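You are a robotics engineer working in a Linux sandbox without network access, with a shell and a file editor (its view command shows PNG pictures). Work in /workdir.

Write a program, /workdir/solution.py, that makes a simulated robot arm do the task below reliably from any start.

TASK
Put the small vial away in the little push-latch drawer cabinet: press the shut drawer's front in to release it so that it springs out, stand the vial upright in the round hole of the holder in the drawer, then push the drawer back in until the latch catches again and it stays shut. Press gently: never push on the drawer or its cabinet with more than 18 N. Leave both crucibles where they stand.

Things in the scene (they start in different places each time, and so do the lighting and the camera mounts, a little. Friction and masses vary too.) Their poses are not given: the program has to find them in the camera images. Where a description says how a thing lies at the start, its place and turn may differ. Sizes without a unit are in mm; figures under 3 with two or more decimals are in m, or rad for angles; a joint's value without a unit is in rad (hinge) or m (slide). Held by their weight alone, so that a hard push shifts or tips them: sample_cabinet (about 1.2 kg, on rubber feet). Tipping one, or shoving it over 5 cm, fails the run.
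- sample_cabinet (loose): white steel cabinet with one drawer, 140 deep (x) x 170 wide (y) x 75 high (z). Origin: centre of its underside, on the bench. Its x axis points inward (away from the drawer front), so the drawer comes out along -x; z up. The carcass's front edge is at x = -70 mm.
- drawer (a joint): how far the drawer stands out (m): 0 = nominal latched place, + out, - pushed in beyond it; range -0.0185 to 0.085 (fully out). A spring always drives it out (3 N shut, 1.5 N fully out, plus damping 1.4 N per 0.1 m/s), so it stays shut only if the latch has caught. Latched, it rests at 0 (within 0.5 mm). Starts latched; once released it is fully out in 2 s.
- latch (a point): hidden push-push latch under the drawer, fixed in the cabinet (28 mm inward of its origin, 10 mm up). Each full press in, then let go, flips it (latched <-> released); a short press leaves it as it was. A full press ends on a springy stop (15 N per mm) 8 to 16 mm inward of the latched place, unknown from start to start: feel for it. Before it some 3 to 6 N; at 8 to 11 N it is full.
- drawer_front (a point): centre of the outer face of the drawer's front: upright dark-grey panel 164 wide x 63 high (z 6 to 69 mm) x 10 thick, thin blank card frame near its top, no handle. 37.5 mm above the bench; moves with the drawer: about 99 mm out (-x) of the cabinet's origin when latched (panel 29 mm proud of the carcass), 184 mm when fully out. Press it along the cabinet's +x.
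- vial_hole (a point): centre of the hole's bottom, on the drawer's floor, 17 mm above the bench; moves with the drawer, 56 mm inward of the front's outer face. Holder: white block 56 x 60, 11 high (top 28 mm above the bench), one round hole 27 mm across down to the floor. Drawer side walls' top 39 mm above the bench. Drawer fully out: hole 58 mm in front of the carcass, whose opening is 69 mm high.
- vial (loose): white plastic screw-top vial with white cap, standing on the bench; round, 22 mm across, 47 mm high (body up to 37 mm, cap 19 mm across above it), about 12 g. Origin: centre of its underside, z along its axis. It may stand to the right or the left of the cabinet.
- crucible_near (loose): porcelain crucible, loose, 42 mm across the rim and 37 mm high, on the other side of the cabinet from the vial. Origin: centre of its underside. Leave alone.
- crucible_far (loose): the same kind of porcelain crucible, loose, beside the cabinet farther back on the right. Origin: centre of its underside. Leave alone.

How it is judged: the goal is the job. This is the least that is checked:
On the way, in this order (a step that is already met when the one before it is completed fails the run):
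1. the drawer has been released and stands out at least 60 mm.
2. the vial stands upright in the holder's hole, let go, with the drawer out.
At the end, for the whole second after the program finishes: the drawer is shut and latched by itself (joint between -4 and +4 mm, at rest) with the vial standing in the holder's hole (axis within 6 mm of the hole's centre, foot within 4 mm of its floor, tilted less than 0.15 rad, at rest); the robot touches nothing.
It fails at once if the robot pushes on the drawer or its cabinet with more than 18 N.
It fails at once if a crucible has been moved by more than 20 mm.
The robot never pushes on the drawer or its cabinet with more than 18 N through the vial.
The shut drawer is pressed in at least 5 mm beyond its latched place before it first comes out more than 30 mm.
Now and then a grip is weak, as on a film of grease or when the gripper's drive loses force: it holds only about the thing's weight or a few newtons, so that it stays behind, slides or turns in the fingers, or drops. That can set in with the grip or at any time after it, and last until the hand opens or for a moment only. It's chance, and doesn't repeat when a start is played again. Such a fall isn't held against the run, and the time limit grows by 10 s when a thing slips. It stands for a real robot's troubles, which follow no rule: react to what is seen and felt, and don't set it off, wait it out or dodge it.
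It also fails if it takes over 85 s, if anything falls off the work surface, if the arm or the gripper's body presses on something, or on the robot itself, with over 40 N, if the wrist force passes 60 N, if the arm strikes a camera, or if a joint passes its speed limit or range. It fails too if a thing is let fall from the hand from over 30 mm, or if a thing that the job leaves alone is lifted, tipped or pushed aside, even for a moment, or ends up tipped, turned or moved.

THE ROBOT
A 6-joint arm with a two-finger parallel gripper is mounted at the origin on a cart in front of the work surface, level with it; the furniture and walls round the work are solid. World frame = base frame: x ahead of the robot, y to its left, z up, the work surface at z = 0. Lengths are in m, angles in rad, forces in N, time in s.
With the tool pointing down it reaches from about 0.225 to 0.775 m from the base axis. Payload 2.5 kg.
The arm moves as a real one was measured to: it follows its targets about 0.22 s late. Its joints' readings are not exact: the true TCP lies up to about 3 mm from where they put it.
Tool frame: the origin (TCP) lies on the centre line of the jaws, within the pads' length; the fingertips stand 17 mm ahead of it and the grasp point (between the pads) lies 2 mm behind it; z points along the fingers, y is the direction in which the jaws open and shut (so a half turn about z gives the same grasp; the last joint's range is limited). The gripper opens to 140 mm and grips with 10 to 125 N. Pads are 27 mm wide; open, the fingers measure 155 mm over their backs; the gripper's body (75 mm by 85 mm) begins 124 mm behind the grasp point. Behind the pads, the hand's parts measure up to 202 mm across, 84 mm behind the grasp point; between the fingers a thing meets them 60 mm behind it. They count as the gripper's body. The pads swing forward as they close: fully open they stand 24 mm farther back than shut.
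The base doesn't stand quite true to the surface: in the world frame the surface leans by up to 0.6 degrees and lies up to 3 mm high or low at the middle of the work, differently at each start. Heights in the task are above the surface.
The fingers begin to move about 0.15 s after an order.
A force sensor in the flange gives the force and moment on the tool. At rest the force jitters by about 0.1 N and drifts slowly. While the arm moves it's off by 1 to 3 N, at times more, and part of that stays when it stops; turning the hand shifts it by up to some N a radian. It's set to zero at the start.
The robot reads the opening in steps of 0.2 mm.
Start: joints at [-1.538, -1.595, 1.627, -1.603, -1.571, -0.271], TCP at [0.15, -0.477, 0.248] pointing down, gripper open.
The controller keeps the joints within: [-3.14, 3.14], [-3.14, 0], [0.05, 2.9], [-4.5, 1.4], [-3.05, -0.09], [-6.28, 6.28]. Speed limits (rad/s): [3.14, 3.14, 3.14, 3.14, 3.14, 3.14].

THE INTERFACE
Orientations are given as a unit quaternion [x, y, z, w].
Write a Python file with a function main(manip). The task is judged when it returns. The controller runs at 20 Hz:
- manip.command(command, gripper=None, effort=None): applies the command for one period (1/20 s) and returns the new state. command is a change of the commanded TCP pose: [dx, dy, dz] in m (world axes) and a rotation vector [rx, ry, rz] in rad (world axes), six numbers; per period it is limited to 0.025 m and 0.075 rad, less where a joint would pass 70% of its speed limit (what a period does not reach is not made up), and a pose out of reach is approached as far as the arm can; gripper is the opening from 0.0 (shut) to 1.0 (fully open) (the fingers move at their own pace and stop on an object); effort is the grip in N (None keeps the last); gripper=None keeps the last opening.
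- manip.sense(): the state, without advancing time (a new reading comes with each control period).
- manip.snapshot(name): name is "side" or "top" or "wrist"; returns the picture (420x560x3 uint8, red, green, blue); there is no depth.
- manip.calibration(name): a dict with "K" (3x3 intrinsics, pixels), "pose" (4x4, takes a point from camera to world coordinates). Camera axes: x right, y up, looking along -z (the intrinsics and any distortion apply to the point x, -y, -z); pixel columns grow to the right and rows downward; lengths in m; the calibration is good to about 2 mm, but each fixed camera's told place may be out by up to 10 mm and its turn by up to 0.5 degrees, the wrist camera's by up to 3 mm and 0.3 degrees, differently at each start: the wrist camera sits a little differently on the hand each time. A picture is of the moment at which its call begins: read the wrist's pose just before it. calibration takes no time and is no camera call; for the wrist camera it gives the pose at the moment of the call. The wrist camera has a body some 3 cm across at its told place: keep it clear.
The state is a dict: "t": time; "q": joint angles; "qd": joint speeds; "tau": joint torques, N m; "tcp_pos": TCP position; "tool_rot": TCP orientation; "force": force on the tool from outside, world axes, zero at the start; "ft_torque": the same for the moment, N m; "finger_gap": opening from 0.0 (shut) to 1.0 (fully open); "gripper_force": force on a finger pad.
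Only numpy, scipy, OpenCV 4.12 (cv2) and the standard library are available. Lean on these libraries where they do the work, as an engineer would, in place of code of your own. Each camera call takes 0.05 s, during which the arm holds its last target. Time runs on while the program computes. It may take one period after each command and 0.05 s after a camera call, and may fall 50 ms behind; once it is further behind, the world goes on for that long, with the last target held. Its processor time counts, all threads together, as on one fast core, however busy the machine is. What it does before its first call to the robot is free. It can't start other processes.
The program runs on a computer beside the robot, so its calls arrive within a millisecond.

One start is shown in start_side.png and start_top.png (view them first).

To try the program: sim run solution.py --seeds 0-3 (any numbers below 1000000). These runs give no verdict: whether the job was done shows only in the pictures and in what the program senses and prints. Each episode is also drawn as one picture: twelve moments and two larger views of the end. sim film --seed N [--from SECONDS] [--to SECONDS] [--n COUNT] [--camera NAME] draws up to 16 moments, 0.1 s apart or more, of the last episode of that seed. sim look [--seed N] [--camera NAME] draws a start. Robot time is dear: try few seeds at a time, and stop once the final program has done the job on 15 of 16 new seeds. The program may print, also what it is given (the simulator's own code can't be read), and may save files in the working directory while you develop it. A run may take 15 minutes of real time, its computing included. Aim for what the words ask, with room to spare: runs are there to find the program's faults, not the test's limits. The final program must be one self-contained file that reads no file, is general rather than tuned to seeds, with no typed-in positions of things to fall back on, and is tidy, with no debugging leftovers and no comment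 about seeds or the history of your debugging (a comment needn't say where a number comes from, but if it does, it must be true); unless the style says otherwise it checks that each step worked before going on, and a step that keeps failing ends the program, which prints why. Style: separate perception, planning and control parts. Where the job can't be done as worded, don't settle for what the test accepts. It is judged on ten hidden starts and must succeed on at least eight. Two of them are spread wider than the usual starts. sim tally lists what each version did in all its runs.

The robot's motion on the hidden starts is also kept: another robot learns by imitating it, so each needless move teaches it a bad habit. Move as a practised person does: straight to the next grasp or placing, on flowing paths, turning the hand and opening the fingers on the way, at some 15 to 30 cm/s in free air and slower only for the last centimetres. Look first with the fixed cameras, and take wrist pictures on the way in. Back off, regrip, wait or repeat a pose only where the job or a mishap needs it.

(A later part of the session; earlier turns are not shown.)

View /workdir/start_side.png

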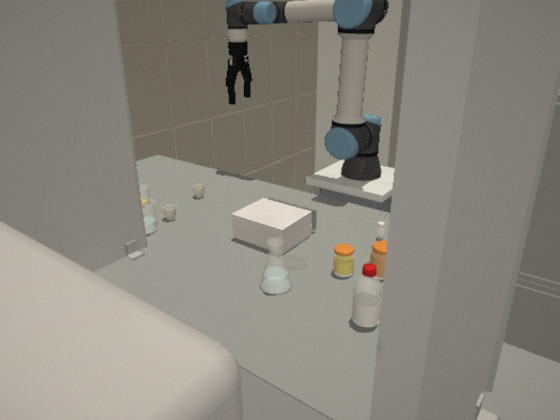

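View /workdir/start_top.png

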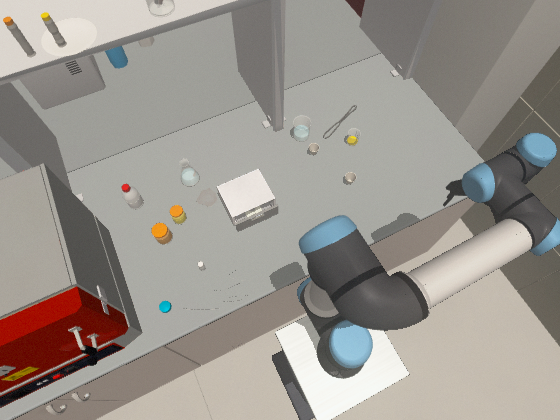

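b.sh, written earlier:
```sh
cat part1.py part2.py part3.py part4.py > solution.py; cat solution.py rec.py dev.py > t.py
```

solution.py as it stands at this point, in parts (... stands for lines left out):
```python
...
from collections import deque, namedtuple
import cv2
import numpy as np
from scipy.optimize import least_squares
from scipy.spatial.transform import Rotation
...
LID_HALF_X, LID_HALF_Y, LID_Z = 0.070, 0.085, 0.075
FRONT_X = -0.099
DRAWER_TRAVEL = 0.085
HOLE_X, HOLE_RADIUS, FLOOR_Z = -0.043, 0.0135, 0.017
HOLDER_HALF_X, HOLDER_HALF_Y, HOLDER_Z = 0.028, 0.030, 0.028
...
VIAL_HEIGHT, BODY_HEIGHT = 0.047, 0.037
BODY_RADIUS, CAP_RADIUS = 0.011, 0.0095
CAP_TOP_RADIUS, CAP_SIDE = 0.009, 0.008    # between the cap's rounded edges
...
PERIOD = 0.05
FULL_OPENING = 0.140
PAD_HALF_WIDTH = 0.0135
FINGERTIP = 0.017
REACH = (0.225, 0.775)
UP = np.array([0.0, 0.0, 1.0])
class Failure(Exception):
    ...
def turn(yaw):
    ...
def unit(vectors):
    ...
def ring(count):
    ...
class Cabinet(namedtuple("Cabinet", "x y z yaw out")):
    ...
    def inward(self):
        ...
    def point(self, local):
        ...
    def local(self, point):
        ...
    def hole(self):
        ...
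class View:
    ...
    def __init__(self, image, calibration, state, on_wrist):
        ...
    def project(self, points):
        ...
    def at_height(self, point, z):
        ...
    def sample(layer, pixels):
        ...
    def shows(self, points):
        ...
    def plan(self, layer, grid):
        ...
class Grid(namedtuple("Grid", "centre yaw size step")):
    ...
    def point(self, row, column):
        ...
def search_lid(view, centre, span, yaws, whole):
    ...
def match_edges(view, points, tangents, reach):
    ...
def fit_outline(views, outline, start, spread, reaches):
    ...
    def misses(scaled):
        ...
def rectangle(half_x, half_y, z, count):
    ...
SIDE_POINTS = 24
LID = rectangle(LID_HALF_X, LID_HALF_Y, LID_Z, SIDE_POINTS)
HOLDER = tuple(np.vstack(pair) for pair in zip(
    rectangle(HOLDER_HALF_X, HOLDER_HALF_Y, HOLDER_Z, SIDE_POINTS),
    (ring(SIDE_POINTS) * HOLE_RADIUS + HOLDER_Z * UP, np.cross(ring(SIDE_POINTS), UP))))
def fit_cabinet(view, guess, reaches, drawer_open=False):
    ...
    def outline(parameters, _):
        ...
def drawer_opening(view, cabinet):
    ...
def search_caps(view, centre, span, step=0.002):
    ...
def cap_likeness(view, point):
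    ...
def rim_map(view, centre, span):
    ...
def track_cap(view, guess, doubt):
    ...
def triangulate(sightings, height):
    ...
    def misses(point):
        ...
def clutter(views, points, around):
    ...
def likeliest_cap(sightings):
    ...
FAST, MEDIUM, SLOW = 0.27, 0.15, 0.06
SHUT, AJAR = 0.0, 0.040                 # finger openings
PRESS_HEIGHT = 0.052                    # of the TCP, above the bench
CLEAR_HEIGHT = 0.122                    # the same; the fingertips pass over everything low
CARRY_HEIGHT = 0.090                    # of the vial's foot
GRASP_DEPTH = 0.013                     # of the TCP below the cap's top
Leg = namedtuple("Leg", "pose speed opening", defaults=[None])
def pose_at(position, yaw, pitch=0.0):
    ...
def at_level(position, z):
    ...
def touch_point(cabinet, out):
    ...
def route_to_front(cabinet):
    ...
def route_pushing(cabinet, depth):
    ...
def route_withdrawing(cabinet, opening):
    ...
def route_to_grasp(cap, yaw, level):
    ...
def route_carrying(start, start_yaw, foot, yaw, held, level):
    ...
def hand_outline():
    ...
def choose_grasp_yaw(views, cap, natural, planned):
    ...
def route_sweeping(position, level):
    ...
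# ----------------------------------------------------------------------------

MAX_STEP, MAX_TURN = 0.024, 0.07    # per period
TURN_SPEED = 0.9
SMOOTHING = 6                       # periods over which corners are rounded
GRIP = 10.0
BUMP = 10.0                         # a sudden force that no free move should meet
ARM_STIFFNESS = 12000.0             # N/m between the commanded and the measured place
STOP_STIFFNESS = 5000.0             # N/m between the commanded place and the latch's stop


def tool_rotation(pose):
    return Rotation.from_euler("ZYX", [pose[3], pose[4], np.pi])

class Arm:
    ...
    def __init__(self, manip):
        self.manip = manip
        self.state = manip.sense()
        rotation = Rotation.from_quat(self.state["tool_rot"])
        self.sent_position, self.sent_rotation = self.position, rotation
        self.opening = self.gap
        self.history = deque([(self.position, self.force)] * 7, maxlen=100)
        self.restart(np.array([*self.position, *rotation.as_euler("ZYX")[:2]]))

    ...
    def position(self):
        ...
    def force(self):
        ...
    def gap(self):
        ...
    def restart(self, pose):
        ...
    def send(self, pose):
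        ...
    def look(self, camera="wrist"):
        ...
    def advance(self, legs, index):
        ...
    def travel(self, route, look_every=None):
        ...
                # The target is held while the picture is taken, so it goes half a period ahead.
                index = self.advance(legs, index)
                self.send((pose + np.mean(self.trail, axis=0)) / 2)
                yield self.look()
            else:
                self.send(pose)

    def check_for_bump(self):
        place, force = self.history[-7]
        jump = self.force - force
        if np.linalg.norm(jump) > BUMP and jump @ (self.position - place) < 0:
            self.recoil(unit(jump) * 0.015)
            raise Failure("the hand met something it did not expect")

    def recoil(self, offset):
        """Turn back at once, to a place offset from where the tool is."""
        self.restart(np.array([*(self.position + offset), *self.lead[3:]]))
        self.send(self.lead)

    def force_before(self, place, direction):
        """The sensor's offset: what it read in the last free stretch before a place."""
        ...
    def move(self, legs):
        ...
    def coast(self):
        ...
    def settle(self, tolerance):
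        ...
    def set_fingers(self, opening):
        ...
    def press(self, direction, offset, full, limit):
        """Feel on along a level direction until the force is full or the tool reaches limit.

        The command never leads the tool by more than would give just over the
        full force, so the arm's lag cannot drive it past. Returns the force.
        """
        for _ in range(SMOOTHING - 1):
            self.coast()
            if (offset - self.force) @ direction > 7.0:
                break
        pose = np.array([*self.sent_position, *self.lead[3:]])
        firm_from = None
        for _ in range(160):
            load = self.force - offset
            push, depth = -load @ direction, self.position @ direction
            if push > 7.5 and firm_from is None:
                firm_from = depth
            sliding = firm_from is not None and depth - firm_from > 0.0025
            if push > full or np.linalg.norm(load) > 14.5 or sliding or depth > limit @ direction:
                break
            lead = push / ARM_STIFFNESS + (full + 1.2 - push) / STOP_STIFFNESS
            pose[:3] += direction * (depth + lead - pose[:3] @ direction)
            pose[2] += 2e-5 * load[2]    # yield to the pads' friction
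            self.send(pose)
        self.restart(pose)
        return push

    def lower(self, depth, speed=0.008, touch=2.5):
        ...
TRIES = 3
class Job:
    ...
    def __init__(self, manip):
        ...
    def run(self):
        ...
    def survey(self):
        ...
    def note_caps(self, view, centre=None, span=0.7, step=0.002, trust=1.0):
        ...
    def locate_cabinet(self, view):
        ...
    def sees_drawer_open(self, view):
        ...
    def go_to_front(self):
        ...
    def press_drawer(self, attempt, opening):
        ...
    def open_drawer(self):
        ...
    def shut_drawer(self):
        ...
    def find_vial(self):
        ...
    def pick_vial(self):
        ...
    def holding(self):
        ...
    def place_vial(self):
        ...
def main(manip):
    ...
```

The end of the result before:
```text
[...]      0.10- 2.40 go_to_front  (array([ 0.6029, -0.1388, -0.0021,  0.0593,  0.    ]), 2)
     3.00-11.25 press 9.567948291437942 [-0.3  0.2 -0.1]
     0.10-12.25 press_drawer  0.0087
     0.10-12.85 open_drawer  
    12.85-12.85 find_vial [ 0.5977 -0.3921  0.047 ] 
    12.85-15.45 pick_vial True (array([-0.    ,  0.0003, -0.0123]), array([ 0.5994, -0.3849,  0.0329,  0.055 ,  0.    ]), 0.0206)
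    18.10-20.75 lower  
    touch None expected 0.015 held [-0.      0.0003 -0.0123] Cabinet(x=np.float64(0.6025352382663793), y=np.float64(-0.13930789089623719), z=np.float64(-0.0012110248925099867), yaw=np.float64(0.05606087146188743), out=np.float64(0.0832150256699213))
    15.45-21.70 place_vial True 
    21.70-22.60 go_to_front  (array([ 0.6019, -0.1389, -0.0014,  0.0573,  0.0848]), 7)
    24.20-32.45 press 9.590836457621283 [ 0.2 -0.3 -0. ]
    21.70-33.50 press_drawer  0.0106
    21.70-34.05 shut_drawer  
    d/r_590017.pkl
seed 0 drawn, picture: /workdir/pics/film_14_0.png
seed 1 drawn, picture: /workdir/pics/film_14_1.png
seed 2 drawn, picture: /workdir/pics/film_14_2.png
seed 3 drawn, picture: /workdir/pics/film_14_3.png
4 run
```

```bash
cd /workdir; cat > tr.py <<'E'
import pickle,sys,numpy as np
np.set_printoptions(precision=2,suppress=True,linewidth=170)
L,I,N=pickle.load(open(sys.argv[1],'rb'));p=np.array(I[0][3]['tcp_pos']);a,b=map(float,sys.argv[2:4]);n=int(sys.argv[4])
for k,(c,g,s) in enumerate(L):
    p=p+c[:3]
    if a<=s['t']<=b and k%n==0:print('%.2f'%s['t'],p*1e3,(p-s['tcp_pos'])*1e3,np.array(s['force']),'gap %.1f gf %.1f'%(s['finger_gap']*140,s['gripper_force']))
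E
python3 tr.py d/r_590017.pkl 2.3 6 3; python3 tr.py d/r_590017.pkl 11 11.4 3;echo; python3 tr.py d/r_590017.pkl 15 21.5 4; echo; python3 tr.py d/r_601861.pkl 16.8 25 4; python3 -c "
import pickle
for f in ('590017','601861'):print([(k,round(i[3]['t'],1)) for k,i in enumerate(pickle.load(open('d/r_%s.pkl'%f,'rb'))[1])])"
```

View /workdir/pics/film_14_2.png

View /workdir/pics/film_14_3.png

```text
2.30 [ 466.41 -149.83   81.6 ] [  7.64   7.24 -27.75] [-1.77 -0.14  0.33] gap 0.0 gf 0.0
2.45 [ 470.55 -147.62   61.26] [  6.1    4.54 -29.06] [-2.51 -0.28 -0.26] gap 0.0 gf 0.0
2.60 [ 475.29 -146.44   50.93] [  6.4    2.69 -19.75] [-2.17  0.29 -1.17] gap 0.0 gf 0.0
2.75 [ 480.45 -146.04   49.92] [ 7.12  1.25 -7.47] [-2.38 -0.02 -1.04] gap 0.0 gf 0.0
2.90 [ 485.69 -145.73   49.92] [ 7.46  0.67 -2.14] [-2.44 -0.29 -0.6 ] gap 0.0 gf 0.0
3.05 [ 490.64 -145.44   49.92] [ 7.24  0.5  -0.58] [-2.66 -0.12 -0.48] gap 0.0 gf 0.0
3.20 [ 493.26 -145.28   49.92] [ 4.96  0.33 -0.18] [-2.32 -0.08 -0.49] gap 0.0 gf 0.0
3.35 [ 492.32 -145.34   50.07] [1.04 0.13 0.05] [-6.15  0.15  2.84] gap 0.0 gf 1.7
3.50 [ 493.47 -145.27   50.28] [1.46 0.14 0.22] [-6.45 -0.33  1.93] gap 0.0 gf 1.8
3.65 [ 494.28 -145.22   50.43] [1.48 0.13 0.3 ] [-6.55 -0.76  0.59] gap 0.0 gf 1.8
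3.80 [ 495.02 -145.18   50.48] [1.5  0.12 0.29] [-6.47 -0.6  -0.66] gap 0.0 gf 1.8
3.95 [ 495.75 -145.13   50.48] [1.52 0.12 0.26] [-6.26 -0.59 -1.25] gap 0.0 gf 1.8
4.10 [ 496.4  -145.1    50.46] [1.47 0.12 0.24] [-7.31 -0.52 -0.54] gap 0.0 gf 2.1
4.25 [ 497.14 -145.05   50.47] [1.52 0.12 0.24] [-6.95 -0.39 -0.71] gap 0.0 gf 2.0
4.40 [ 497.74 -145.02   50.48] [1.43 0.12 0.25] [-7.11 -0.92 -0.38] gap 0.0 gf 2.0
4.55 [ 498.42 -144.98   50.51] [1.43 0.13 0.26] [-7.17 -0.96 -0.45] gap 0.0 gf 2.0
4.70 [ 499.1  -144.94   50.53] [1.46 0.13 0.28] [-7.21 -0.61 -0.34] gap 0.0 gf 2.0
4.85 [ 499.75 -144.9    50.54] [1.46 0.13 0.27] [-7.33 -0.45 -0.92] gap 0.0 gf 2.0
5.00 [ 500.21 -144.87   50.55] [1.38 0.13 0.29] [-9.39 -0.65 -0.02] gap 0.0 gf 3.0
5.15 [ 500.34 -144.86   50.65] [1.21 0.14 0.4 ] [-11.31  -0.59   1.61] gap 0.0 gf 4.2
5.30 [ 500.34 -144.86   50.8 ] [1.09 0.12 0.52] [-12.24  -0.58   1.36] gap 0.0 gf 4.6
5.45 [ 500.39 -144.86   50.91] [1.11 0.11 0.59] [-11.85  -0.76   0.41] gap 0.0 gf 4.6
5.60 [ 500.43 -144.86   50.95] [1.15 0.1  0.58] [-11.68  -1.29  -0.87] gap 0.0 gf 4.5
5.75 [ 500.45 -144.85   50.93] [1.16 0.1  0.55] [-11.51  -1.11  -1.19] gap 0.0 gf 4.5
5.90 [ 500.45 -144.85   50.91] [1.16 0.11 0.52] [-12.02  -1.07  -0.98] gap 0.0 gf 4.6
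11.00 [ 500.4  -144.86   50.89] [1.11 0.12 0.52] [-11.75  -1.17  -0.78] gap 0.0 gf 4.6
11.15 [ 500.43 -144.86   50.9 ] [1.13 0.12 0.52] [-11.8   -1.36  -0.59] gap 0.0 gf 4.6
11.30 [ 499.58 -144.91   50.96] [0.29 0.07 0.59] [-11.9   -1.3   -0.93] gap 0.0 gf 4.6

15.10 [ 599.4  -384.91   32.94] [-0.07 -0.09 -5.34] [-2.4  -0.53 -0.12] gap 40.0 gf 0.0
15.30 [ 599.39 -384.92   32.94] [ 0.01 -0.05 -0.99] [-2.35 -0.11 -0.1 ] gap 30.1 gf 0.0
15.55 [ 599.39 -384.92   37.44] [-0.17  0.14  3.84] [-1.87 -0.34  0.53] gap 20.6 gf 12.7
15.80 [ 599.39 -384.92   73.44] [ 0.06 -0.05 28.61] [-2.02 -0.37 -0.54] gap 21.5 gf 0.3
16.00 [ 597.37 -381.06  111.04] [-2.19  4.02 38.97] [-1.65 -0.19 -1.73] gap 15.3 gf 0.0
16.25 [ 577.77 -343.57  123.33] [-17.09  32.57  14.58] [-1.7  -1.24  0.69] gap 0.0 gf 0.0
16.50 [ 546.5  -283.75  123.33] [-26.4   49.53   1.3 ] [-2.52 -0.72 -0.17] gap 0.0 gf 0.0
16.75 [ 515.22 -223.93  123.33] [-27.68  51.21  -0.66] [-1.8  -1.48 -0.86] gap 0.0 gf 0.0
17.00 [ 484.86 -166.16  122.54] [-26.56  48.5   -1.63] [-2.55  0.81 -0.3 ] gap 0.0 gf 0.0
17.20 [ 473.86 -146.44  106.5 ] [-15.42  26.53 -15.27] [-2.06  1.15 -0.18] gap 0.0 gf 0.0
17.45 [ 475.29 -146.21   82.24] [ -1.31   4.01 -21.65] [-2.04 -0.09 -0.97] gap 0.0 gf 0.0
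17.70 [ 476.36 -146.09   67.64] [  0.46   0.55 -13.06] [-1.57  0.58 -0.16] gap 0.0 gf 0.0
17.90 [ 476.51 -146.12   65.5 ] [ 0.21  0.08 -4.41] [-2.62 -0.34 -0.55] gap 0.0 gf 0.0
18.10 [ 476.51 -146.12   65.5 ] [ 0.08 -0.01 -0.81] [-2.72 -0.24 -0.28] gap 0.0 gf 0.0
18.30 [ 476.51 -146.12   63.9 ] [ 0.   -0.   -1.43] [-1.71 -0.16 -0.15] gap 0.0 gf 0.0
18.50 [ 476.51 -146.12   62.3 ] [-0.    0.   -1.67] [-1.8  -0.63 -0.23] gap 0.0 gf 0.0
18.70 [ 476.51 -146.12   60.7 ] [-0.    0.   -1.71] [-2.43  0.34 -0.51] gap 0.0 gf 0.0
18.90 [ 476.51 -146.12   59.1 ] [-0.   -0.01 -1.72] [-2.02 -0.01 -0.08] gap 0.0 gf 0.0
19.10 [ 476.51 -146.12   57.5 ] [-0.    0.   -1.73] [-2.14 -0.06 -0.29] gap 0.0 gf 0.0
19.30 [ 476.51 -146.12   55.9 ] [-0.    0.   -1.72] [-2.4  -0.03  0.15] gap 0.0 gf 0.0
19.50 [ 476.51 -146.12   54.3 ] [ 0.   -0.   -1.72] [-2.41 -0.63 -0.25] gap 0.0 gf 0.0
19.70 [ 476.51 -146.12   52.7 ] [ 0.   -0.   -1.72] [-1.83  0.03  0.09] gap 0.0 gf 0.0
19.90 [ 476.51 -146.12   51.1 ] [-0.    0.   -1.73] [-2.12  0.26  0.33] gap 0.0 gf 0.0
20.10 [ 476.51 -146.12   49.5 ] [ 0.   -0.   -1.72] [-2.25 -0.04 -0.38] gap 0.0 gf 0.0
20.30 [ 476.51 -146.12   47.9 ] [-0.   -0.01 -1.72] [-2.87  0.2  -0.21] gap 0.0 gf 0.0
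20.50 [ 476.51 -146.12   46.3 ] [-0.   -0.   -1.72] [-2.57  0.2  -0.57] gap 0.0 gf 0.0
20.70 [ 476.51 -146.12   44.7 ] [-0.    0.   -1.73] [-2.71 -0.13 -0.05] gap 0.0 gf 0.0
20.90 [ 476.51 -146.12   44.3 ] [ 0.   -0.01 -0.65] [-2.2  -0.22 -0.54] gap 0.0 gf 0.0
21.10 [ 476.51 -146.12   44.3 ] [ 0.   -0.   -0.12] [-2.32  0.01 -0.15] gap 39.8 gf 0.0
21.30 [ 476.51 -146.12   51.8 ] [ 0.06 -0.04  7.04] [-2.22 -0.14 -0.39] gap 40.0 gf 0.0
21.50 [ 476.51 -146.12   78.05] [ 0.09 -0.05 24.26] [-1.96  0.35 -1.29] gap 40.0 gf 0.0

16.90 [487.04 420.7   35.33] [ 0.07 -0.08 -2.37] [-0.02  0.3   0.86] gap 40.0 gf 0.0
17.10 [487.04 420.7   35.33] [-0.16 -0.11 -0.72] [-0.45  0.37  4.96] gap 20.6 gf 13.0
17.35 [487.04 420.7   50.33] [ 0.1   0.05 13.28] [ 0.14  1.33 -0.64] gap 21.5 gf 1.4
17.60 [487.04 420.7   93.83] [-0.01  0.01 34.92] [ 1.06  0.46 -0.12] gap 21.2 gf 0.0
17.85 [486.07 397.11 123.09] [ -1.31 -20.93  24.53] [0.16 1.92 0.43] gap 0.0 gf 0.0
18.10 [483.38 331.69 124.44] [ -2.85 -51.     3.89] [ 0.56  1.09 -0.38] gap 0.0 gf 0.0
18.30 [480.89 270.99 124.44] [ -3.72 -63.73   0.31] [0.09 2.25 0.48] gap 0.0 gf 0.0
18.55 [478.4  210.3  124.44] [ -3.65 -57.9   -0.33] [ 0.02  3.02 -1.52] gap 0.0 gf 0.0
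18.80 [475.63 142.85 124.44] [ -3.67 -57.98  -0.33] [0.52 2.86 0.44] gap 0.0 gf 0.0
19.05 [473.94 103.09 112.08] [ -2.61 -34.24 -10.74] [-0.77  1.67 -0.24] gap 0.0 gf 0.0
19.30 [473.52 101.14  84.58] [ -1.02  -5.99 -21.27] [ 0.18  1.76 -0.08] gap 0.0 gf 0.0
19.50 [473.36 101.2   70.73] [ -0.45  -1.   -16.22] [ 0.2   1.92 -0.15] gap 0.0 gf 0.0
19.70 [473.32 101.38  66.09] [-0.12 -0.01 -7.16] [-0.18  1.62 -0.08] gap 0.0 gf 0.0
19.90 [473.32 101.38  66.09] [ 0.02  0.02 -1.46] [-0.27  2.33 -0.23] gap 0.0 gf 0.0
20.10 [473.32 101.38  64.89] [ 0.    0.01 -1.33] [-0.15  2.13 -0.3 ] gap 0.0 gf 0.0
20.30 [473.32 101.38  63.29] [ 0.    0.01 -1.64] [-0.35  1.97 -0.07] gap 0.0 gf 0.0
20.50 [473.32 101.38  61.69] [-0.    0.   -1.72] [ 0.02  2.17 -0.01] gap 0.0 gf 0.0
20.70 [473.32 101.38  60.09] [ 0.    0.01 -1.72] [0.14 2.23 0.02] gap 0.0 gf 0.0
20.90 [473.32 101.38  58.49] [ 0.01  0.   -1.72] [-0.38  1.52  0.41] gap 0.0 gf 0.0
21.10 [473.32 101.38  56.89] [ 0.01  0.   -1.72] [0.31 2.8  0.07] gap 0.0 gf 0.0
21.30 [473.32 101.38  55.29] [ 0.    0.01 -1.72] [-0.35  2.58 -0.02] gap 0.0 gf 0.0
21.50 [473.32 101.38  53.69] [ 0.    0.01 -1.72] [0.18 2.24 0.28] gap 0.0 gf 0.0
21.70 [473.32 101.38  52.09] [ 0.   -0.   -1.73] [-0.    1.85  0.85] gap 0.0 gf 0.0
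21.90 [473.32 101.38  50.49] [ 0.    0.01 -1.72] [0.11 1.4  0.3 ] gap 0.0 gf 0.0
22.10 [473.32 101.38  48.89] [ 0.01 -0.   -1.72] [0.21 1.57 0.28] gap 0.0 gf 0.0
22.30 [473.32 101.38  47.29] [-0.    0.01 -1.73] [0.24 2.21 0.53] gap 0.0 gf 0.0
22.50 [473.32 101.38  45.69] [ 0.    0.   -1.73] [-0.43  1.39  0.08] gap 0.0 gf 0.0
22.70 [473.32 101.38  45.29] [-0.33  0.04 -1.1 ] [-2.19  1.22 11.34] gap 0.0 gf 5.5
22.90 [473.32 101.38  45.29] [-0.43  0.79 -0.64] [-1.13 -4.21  7.19] gap 39.7 gf 3.5
23.10 [473.32 101.38  52.79] [-0.31  0.55  6.63] [0.21 1.44 0.84] gap 40.0 gf 0.3
23.30 [474.78 107.28  48.32] [ 1.56  5.9  -6.45] [-0.63  2.2  -0.68] gap 40.0 gf 0.0
[(0, 0.0), (1, 0.1), (2, 0.3), (3, 0.7), (4, 0.9), (5, 1.2), (6, 1.6), (7, 1.9), (8, 2.1), (9, 12.3), (10, 12.5), (11, 12.7), (12, 12.8), (13, 13.1), (14, 13.3), (15, 13.6), (16, 13.8), (17, 14.1), (18, 14.3), (19, 14.6), (20, 14.8), (21, 15.4), (22, 15.7), (23, 16.0), (24, 16.3), (25, 16.6), (26, 16.9), (27, 17.2), (28, 17.5), (29, 21.9), (30, 22.2), (31, 22.6), (32, 34.0)]
[(0, 0.0), (1, 0.1), (2, 0.3), (3, 0.7), (4, 0.9), (5, 1.2), (6, 1.6), (7, 1.9), (8, 2.1), (9, 2.5), (10, 3.1), (11, 3.5), (12, 3.8), (13, 13.8), (14, 14.0), (15, 14.2), (16, 14.3), (17, 14.6), (18, 14.8), (19, 15.1), (20, 15.3), (21, 15.6), (22, 15.8), (23, 16.1), (24, 16.3), (25, 17.1), (26, 17.4), (27, 17.7), (28, 18.0), (29, 18.3), (30, 18.6), (31, 18.9), (32, 19.2)]
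```

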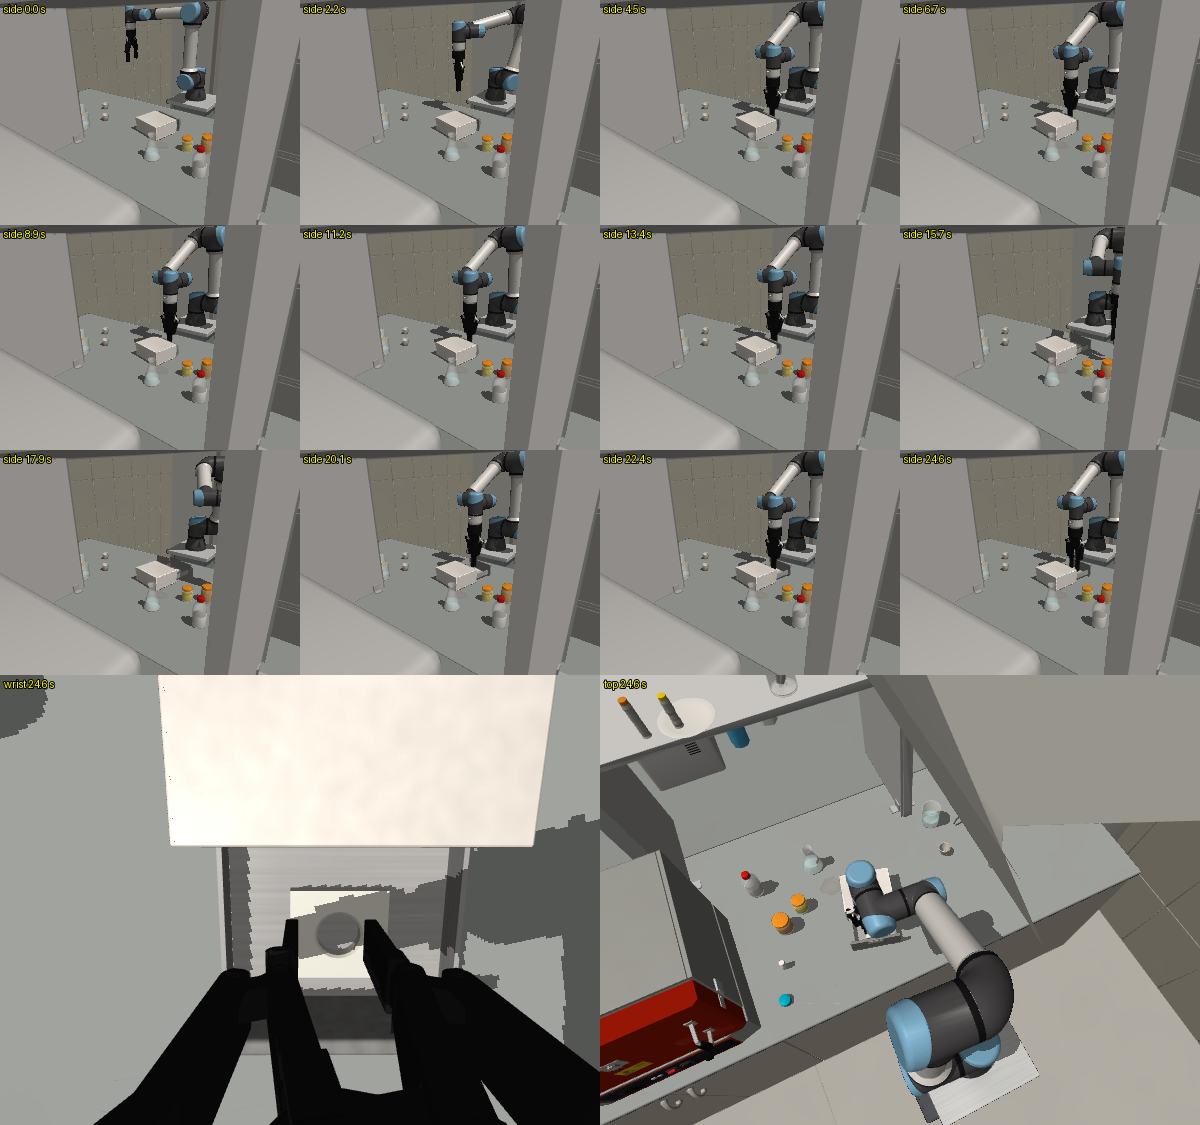

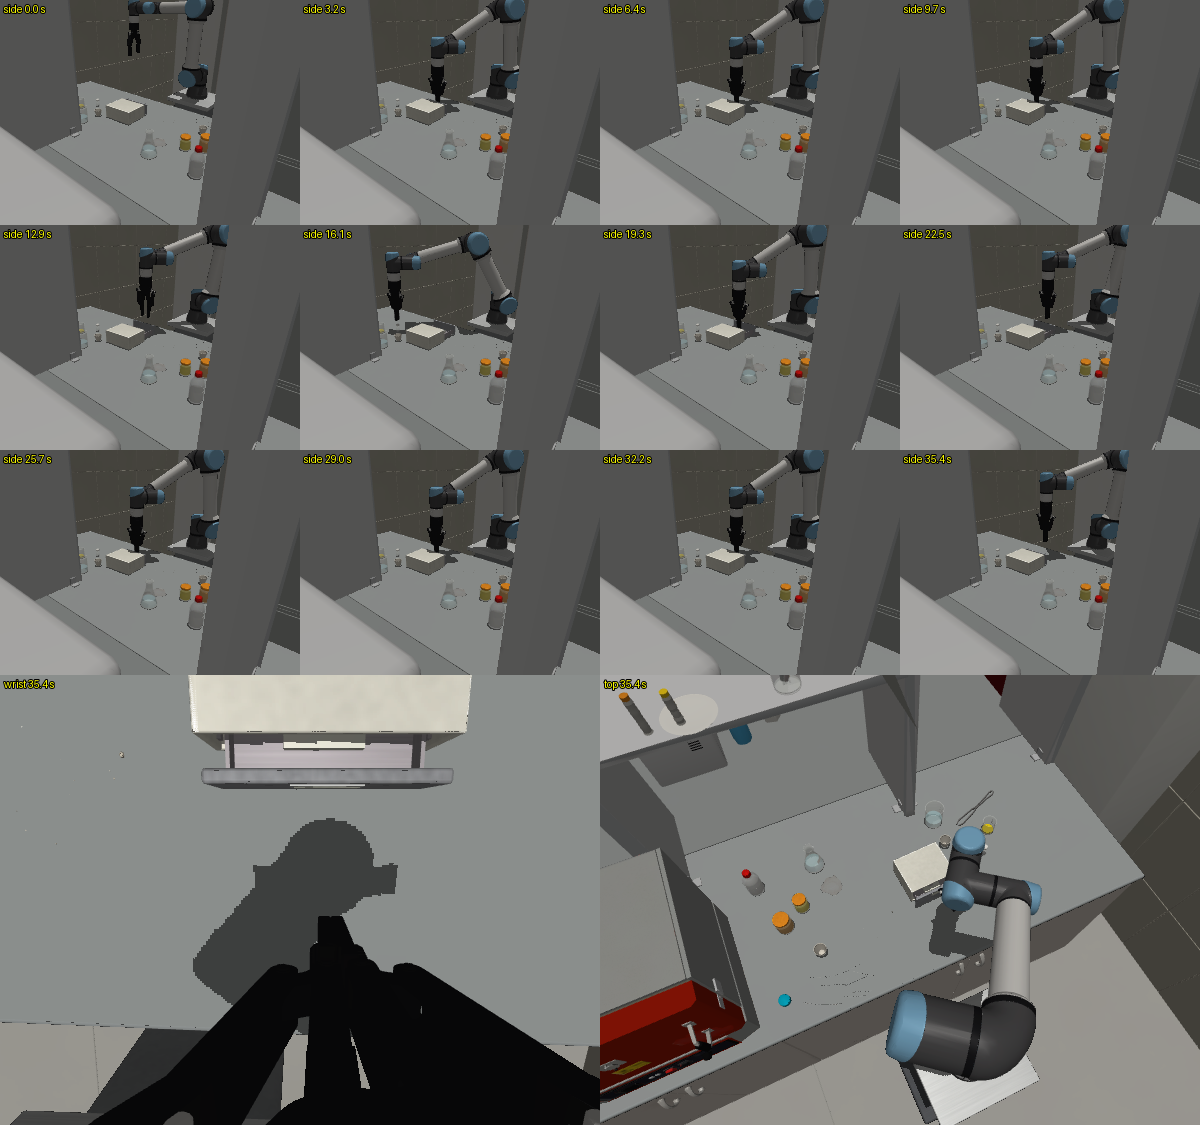

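```bash
cd /workdir; python3 - <<'E'
s=open('part3.py').read()
a=s.index("    def check_for_bump");b=s.index("    def recoil")
s=s[:a]+'''    def check_for_bump(self):
        load = self.force - self.usual_force
        if np.linalg.norm(load) < 6.0:
            self.usual_force += 0.2 * load
        elif np.linalg.norm(load) > BUMP and load @ unit(self.lead[:3] - self.position) < -4.0:
            self.recoil(unit(load) * 0.015)
            raise Failure("the hand met something it did not expect")

'''+s[b:]
s=s.replace("self.history = deque([(self.position, self.force)] * 7, maxlen=100)","self.history = deque(maxlen=100)\n        self.usual_force = self.force")
s=s.replace("ARM_STIFFNESS = 12000.0 ","ARM_STIFFNESS = 8500.0  ")
s=s.replace('''            pose[:3] += direction * (depth + lead - pose[:3] @ direction)
''','''            ahead = pose[:3] @ direction - depth
            pose[:3] += direction * (max(lead - ahead, 0.00004) if ahead < 0.003 else lead - ahead)
''')
s=s.replace("pose[2] += 2e-5 * load[2]","pose[2] += 1.5e-5 * load[2]")
open('part3.py','w').write(s)
E
cat > x3.py <<'E'

def main(m):
    m=Rec(m);j=Job(m);a=j.arm
    try:
        j.survey();j.open_drawer()
        if not j.pick_vial():return
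        start,sy=a.lead[:3].copy(),a.lead[3];d0=np.linalg.norm((start-j.cabinet.hole)[:2])
        frac=np.random.default_rng().uniform(.15,.95)
        for v in a.travel(lambda: route_carrying(start,sy,j.cabinet.hole+.015*UP,j.cabinet.yaw,j.held,j.cabinet.z),look_every=2):
            if np.linalg.norm((a.position-j.cabinet.hole)[:2])<frac*d0+.03 and a.position[2]>.08: a.opening=.03
            if a.gap>.024 or a.gap<.014:break
        print(frac,a.position,a.gap,len(m.I))
        a.restart(np.mean(a.trail,axis=0));a.move([Leg(pose_at(at_level(a.position-.05*j.cabinet.inward,.2),a.lead[3]),.2,.04)])
        for k in range(4):
            for i in range(14):a.coast()
            a.look()
        a.look('top');a.look('side');m.notes=[tuple(j.cabinet)]
    finally:m.save('drop')
E
sh b.sh; cat solution.py rec.py x3.py > e3.py; sim run e3.py --seeds 20-23;sim run e3.py --seeds 44-47
```

```text
seed 20: ran (18.15 s)
  peaks (forces smoothed over 0.04 s; joint_speed as a share of its limit): {'wrist_N': 10.81, 'joint_speed': 0.26}
  printed:
    0.22620013589438503 [0.46849981 0.09975255 0.10809421] 0.029915 38
    d/drop_610076.pkl
seed 21: ran (12.15 s)
  peaks (forces smoothed over 0.04 s; joint_speed as a share of its limit): {'wrist_N': 10.83, 'joint_speed': 0.24}
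  printed:
    d/drop_598827.pkl
seed 22: ran (17.45 s)
  peaks (forces smoothed over 0.04 s; joint_speed as a share of its limit): {'wrist_N': 10.53, 'joint_speed': 0.21}
  printed:
    0.8932737974772358 [0.4432735  0.15100771 0.12154   ] 0.029915 34
    d/drop_595640.pkl
seed 23: stopped at 3.25 s: the program stopped with an error, or used up its computing time (3.25 s)
  peaks (forces smoothed over 0.04 s; joint_speed as a share of its limit): {'wrist_N': 1.43, 'joint_speed': 0.25}
  printed:
    Traceback (most recent call last):
      File "/workdir/e3.py", line 846, in main
        j.survey();j.open_drawer()
                   ~~~~~~~~~~~~~^^
      File "/workdir/e3.py", line 746, in open_drawer
        self.press_drawer(attempt, AJAR)
        ~~~~~~~~~~~~~~~~~^^^^^^^^^^^^^^^
      File "/workdir/e3.py", line 735, in press_drawer
        self.go_to_front()
        ~~~~~~~~~~~~~~~~^^
      File "/workdir/e3.py", line 731, in go_to_front
        raise Failure("the wrist camera does not find the cabinet")
    program.Failure: the wrist camera does not find the cabinet
    d/drop_624505.pkl
seed 20 drawn, picture: /workdir/pics/film_18_20.png
seed 21 drawn, picture: /workdir/pics/film_18_21.png
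seed 22 drawn, picture: /workdir/pics/film_18_22.png
seed 23 drawn, picture: /workdir/pics/film_18_23.png
4 run
seed 44: ran (16.3 s)
  peaks (forces smoothed over 0.04 s; joint_speed as a share of its limit): {'wrist_N': 10.82, 'joint_speed': 0.23}
  printed:
    0.863942589373754 [ 0.45818002 -0.28237174  0.12524813] 0.029915 32
    d/drop_581922.pkl
seed 45: ran (17.3 s)
  peaks (forces smoothed over 0.04 s; joint_speed as a share of its limit): {'wrist_N': 10.71, 'joint_speed': 0.21}
  printed:
    0.42273240579431415 [ 0.49295594 -0.12768746  0.12321565] 0.029915 28
    d/drop_587753.pkl
seed 46: stopped at 2.55 s: the program stopped with an error, or used up its computing time (2.55 s)
  peaks (forces smoothed over 0.04 s; joint_speed as a share of its limit): {'wrist_N': 1.41, 'joint_speed': 0.21}
  printed:
    Traceback (most recent call last):
      File "/workdir/e3.py", line 846, in main
        j.survey();j.open_drawer()
                   ~~~~~~~~~~~~~^^
      File "/workdir/e3.py", line 746, in open_drawer
        self.press_drawer(attempt, AJAR)
        ~~~~~~~~~~~~~~~~~^^^^^^^^^^^^^^^
      File "/workdir/e3.py", line 735, in press_drawer
        self.go_to_front()
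        ~~~~~~~~~~~~~~~~^^
      File "/workdir/e3.py", line 731, in go_to_front
        raise Failure("the wrist camera does not find the cabinet")
    program.Failure: the wrist camera does not find the cabinet
    d/drop_612362.pkl
seed 47: ran (18.65 s)
  peaks (forces smoothed over 0.04 s; joint_speed as a share of its limit): {'wrist_N': 11.24, 'joint_speed': 0.22}
  printed:
    0.26046762287942504 [0.54489055 0.04887241 0.11817152] 0.029915 36
    d/drop_573708.pkl
seed 44 drawn, picture: /workdir/pics/film_22_44.png
seed 45 drawn, picture: /workdir/pics/film_22_45.png
seed 46 drawn, picture: /workdir/pics/film_22_46.png
seed 47 drawn, picture: /workdir/pics/film_22_47.png
4 run
```

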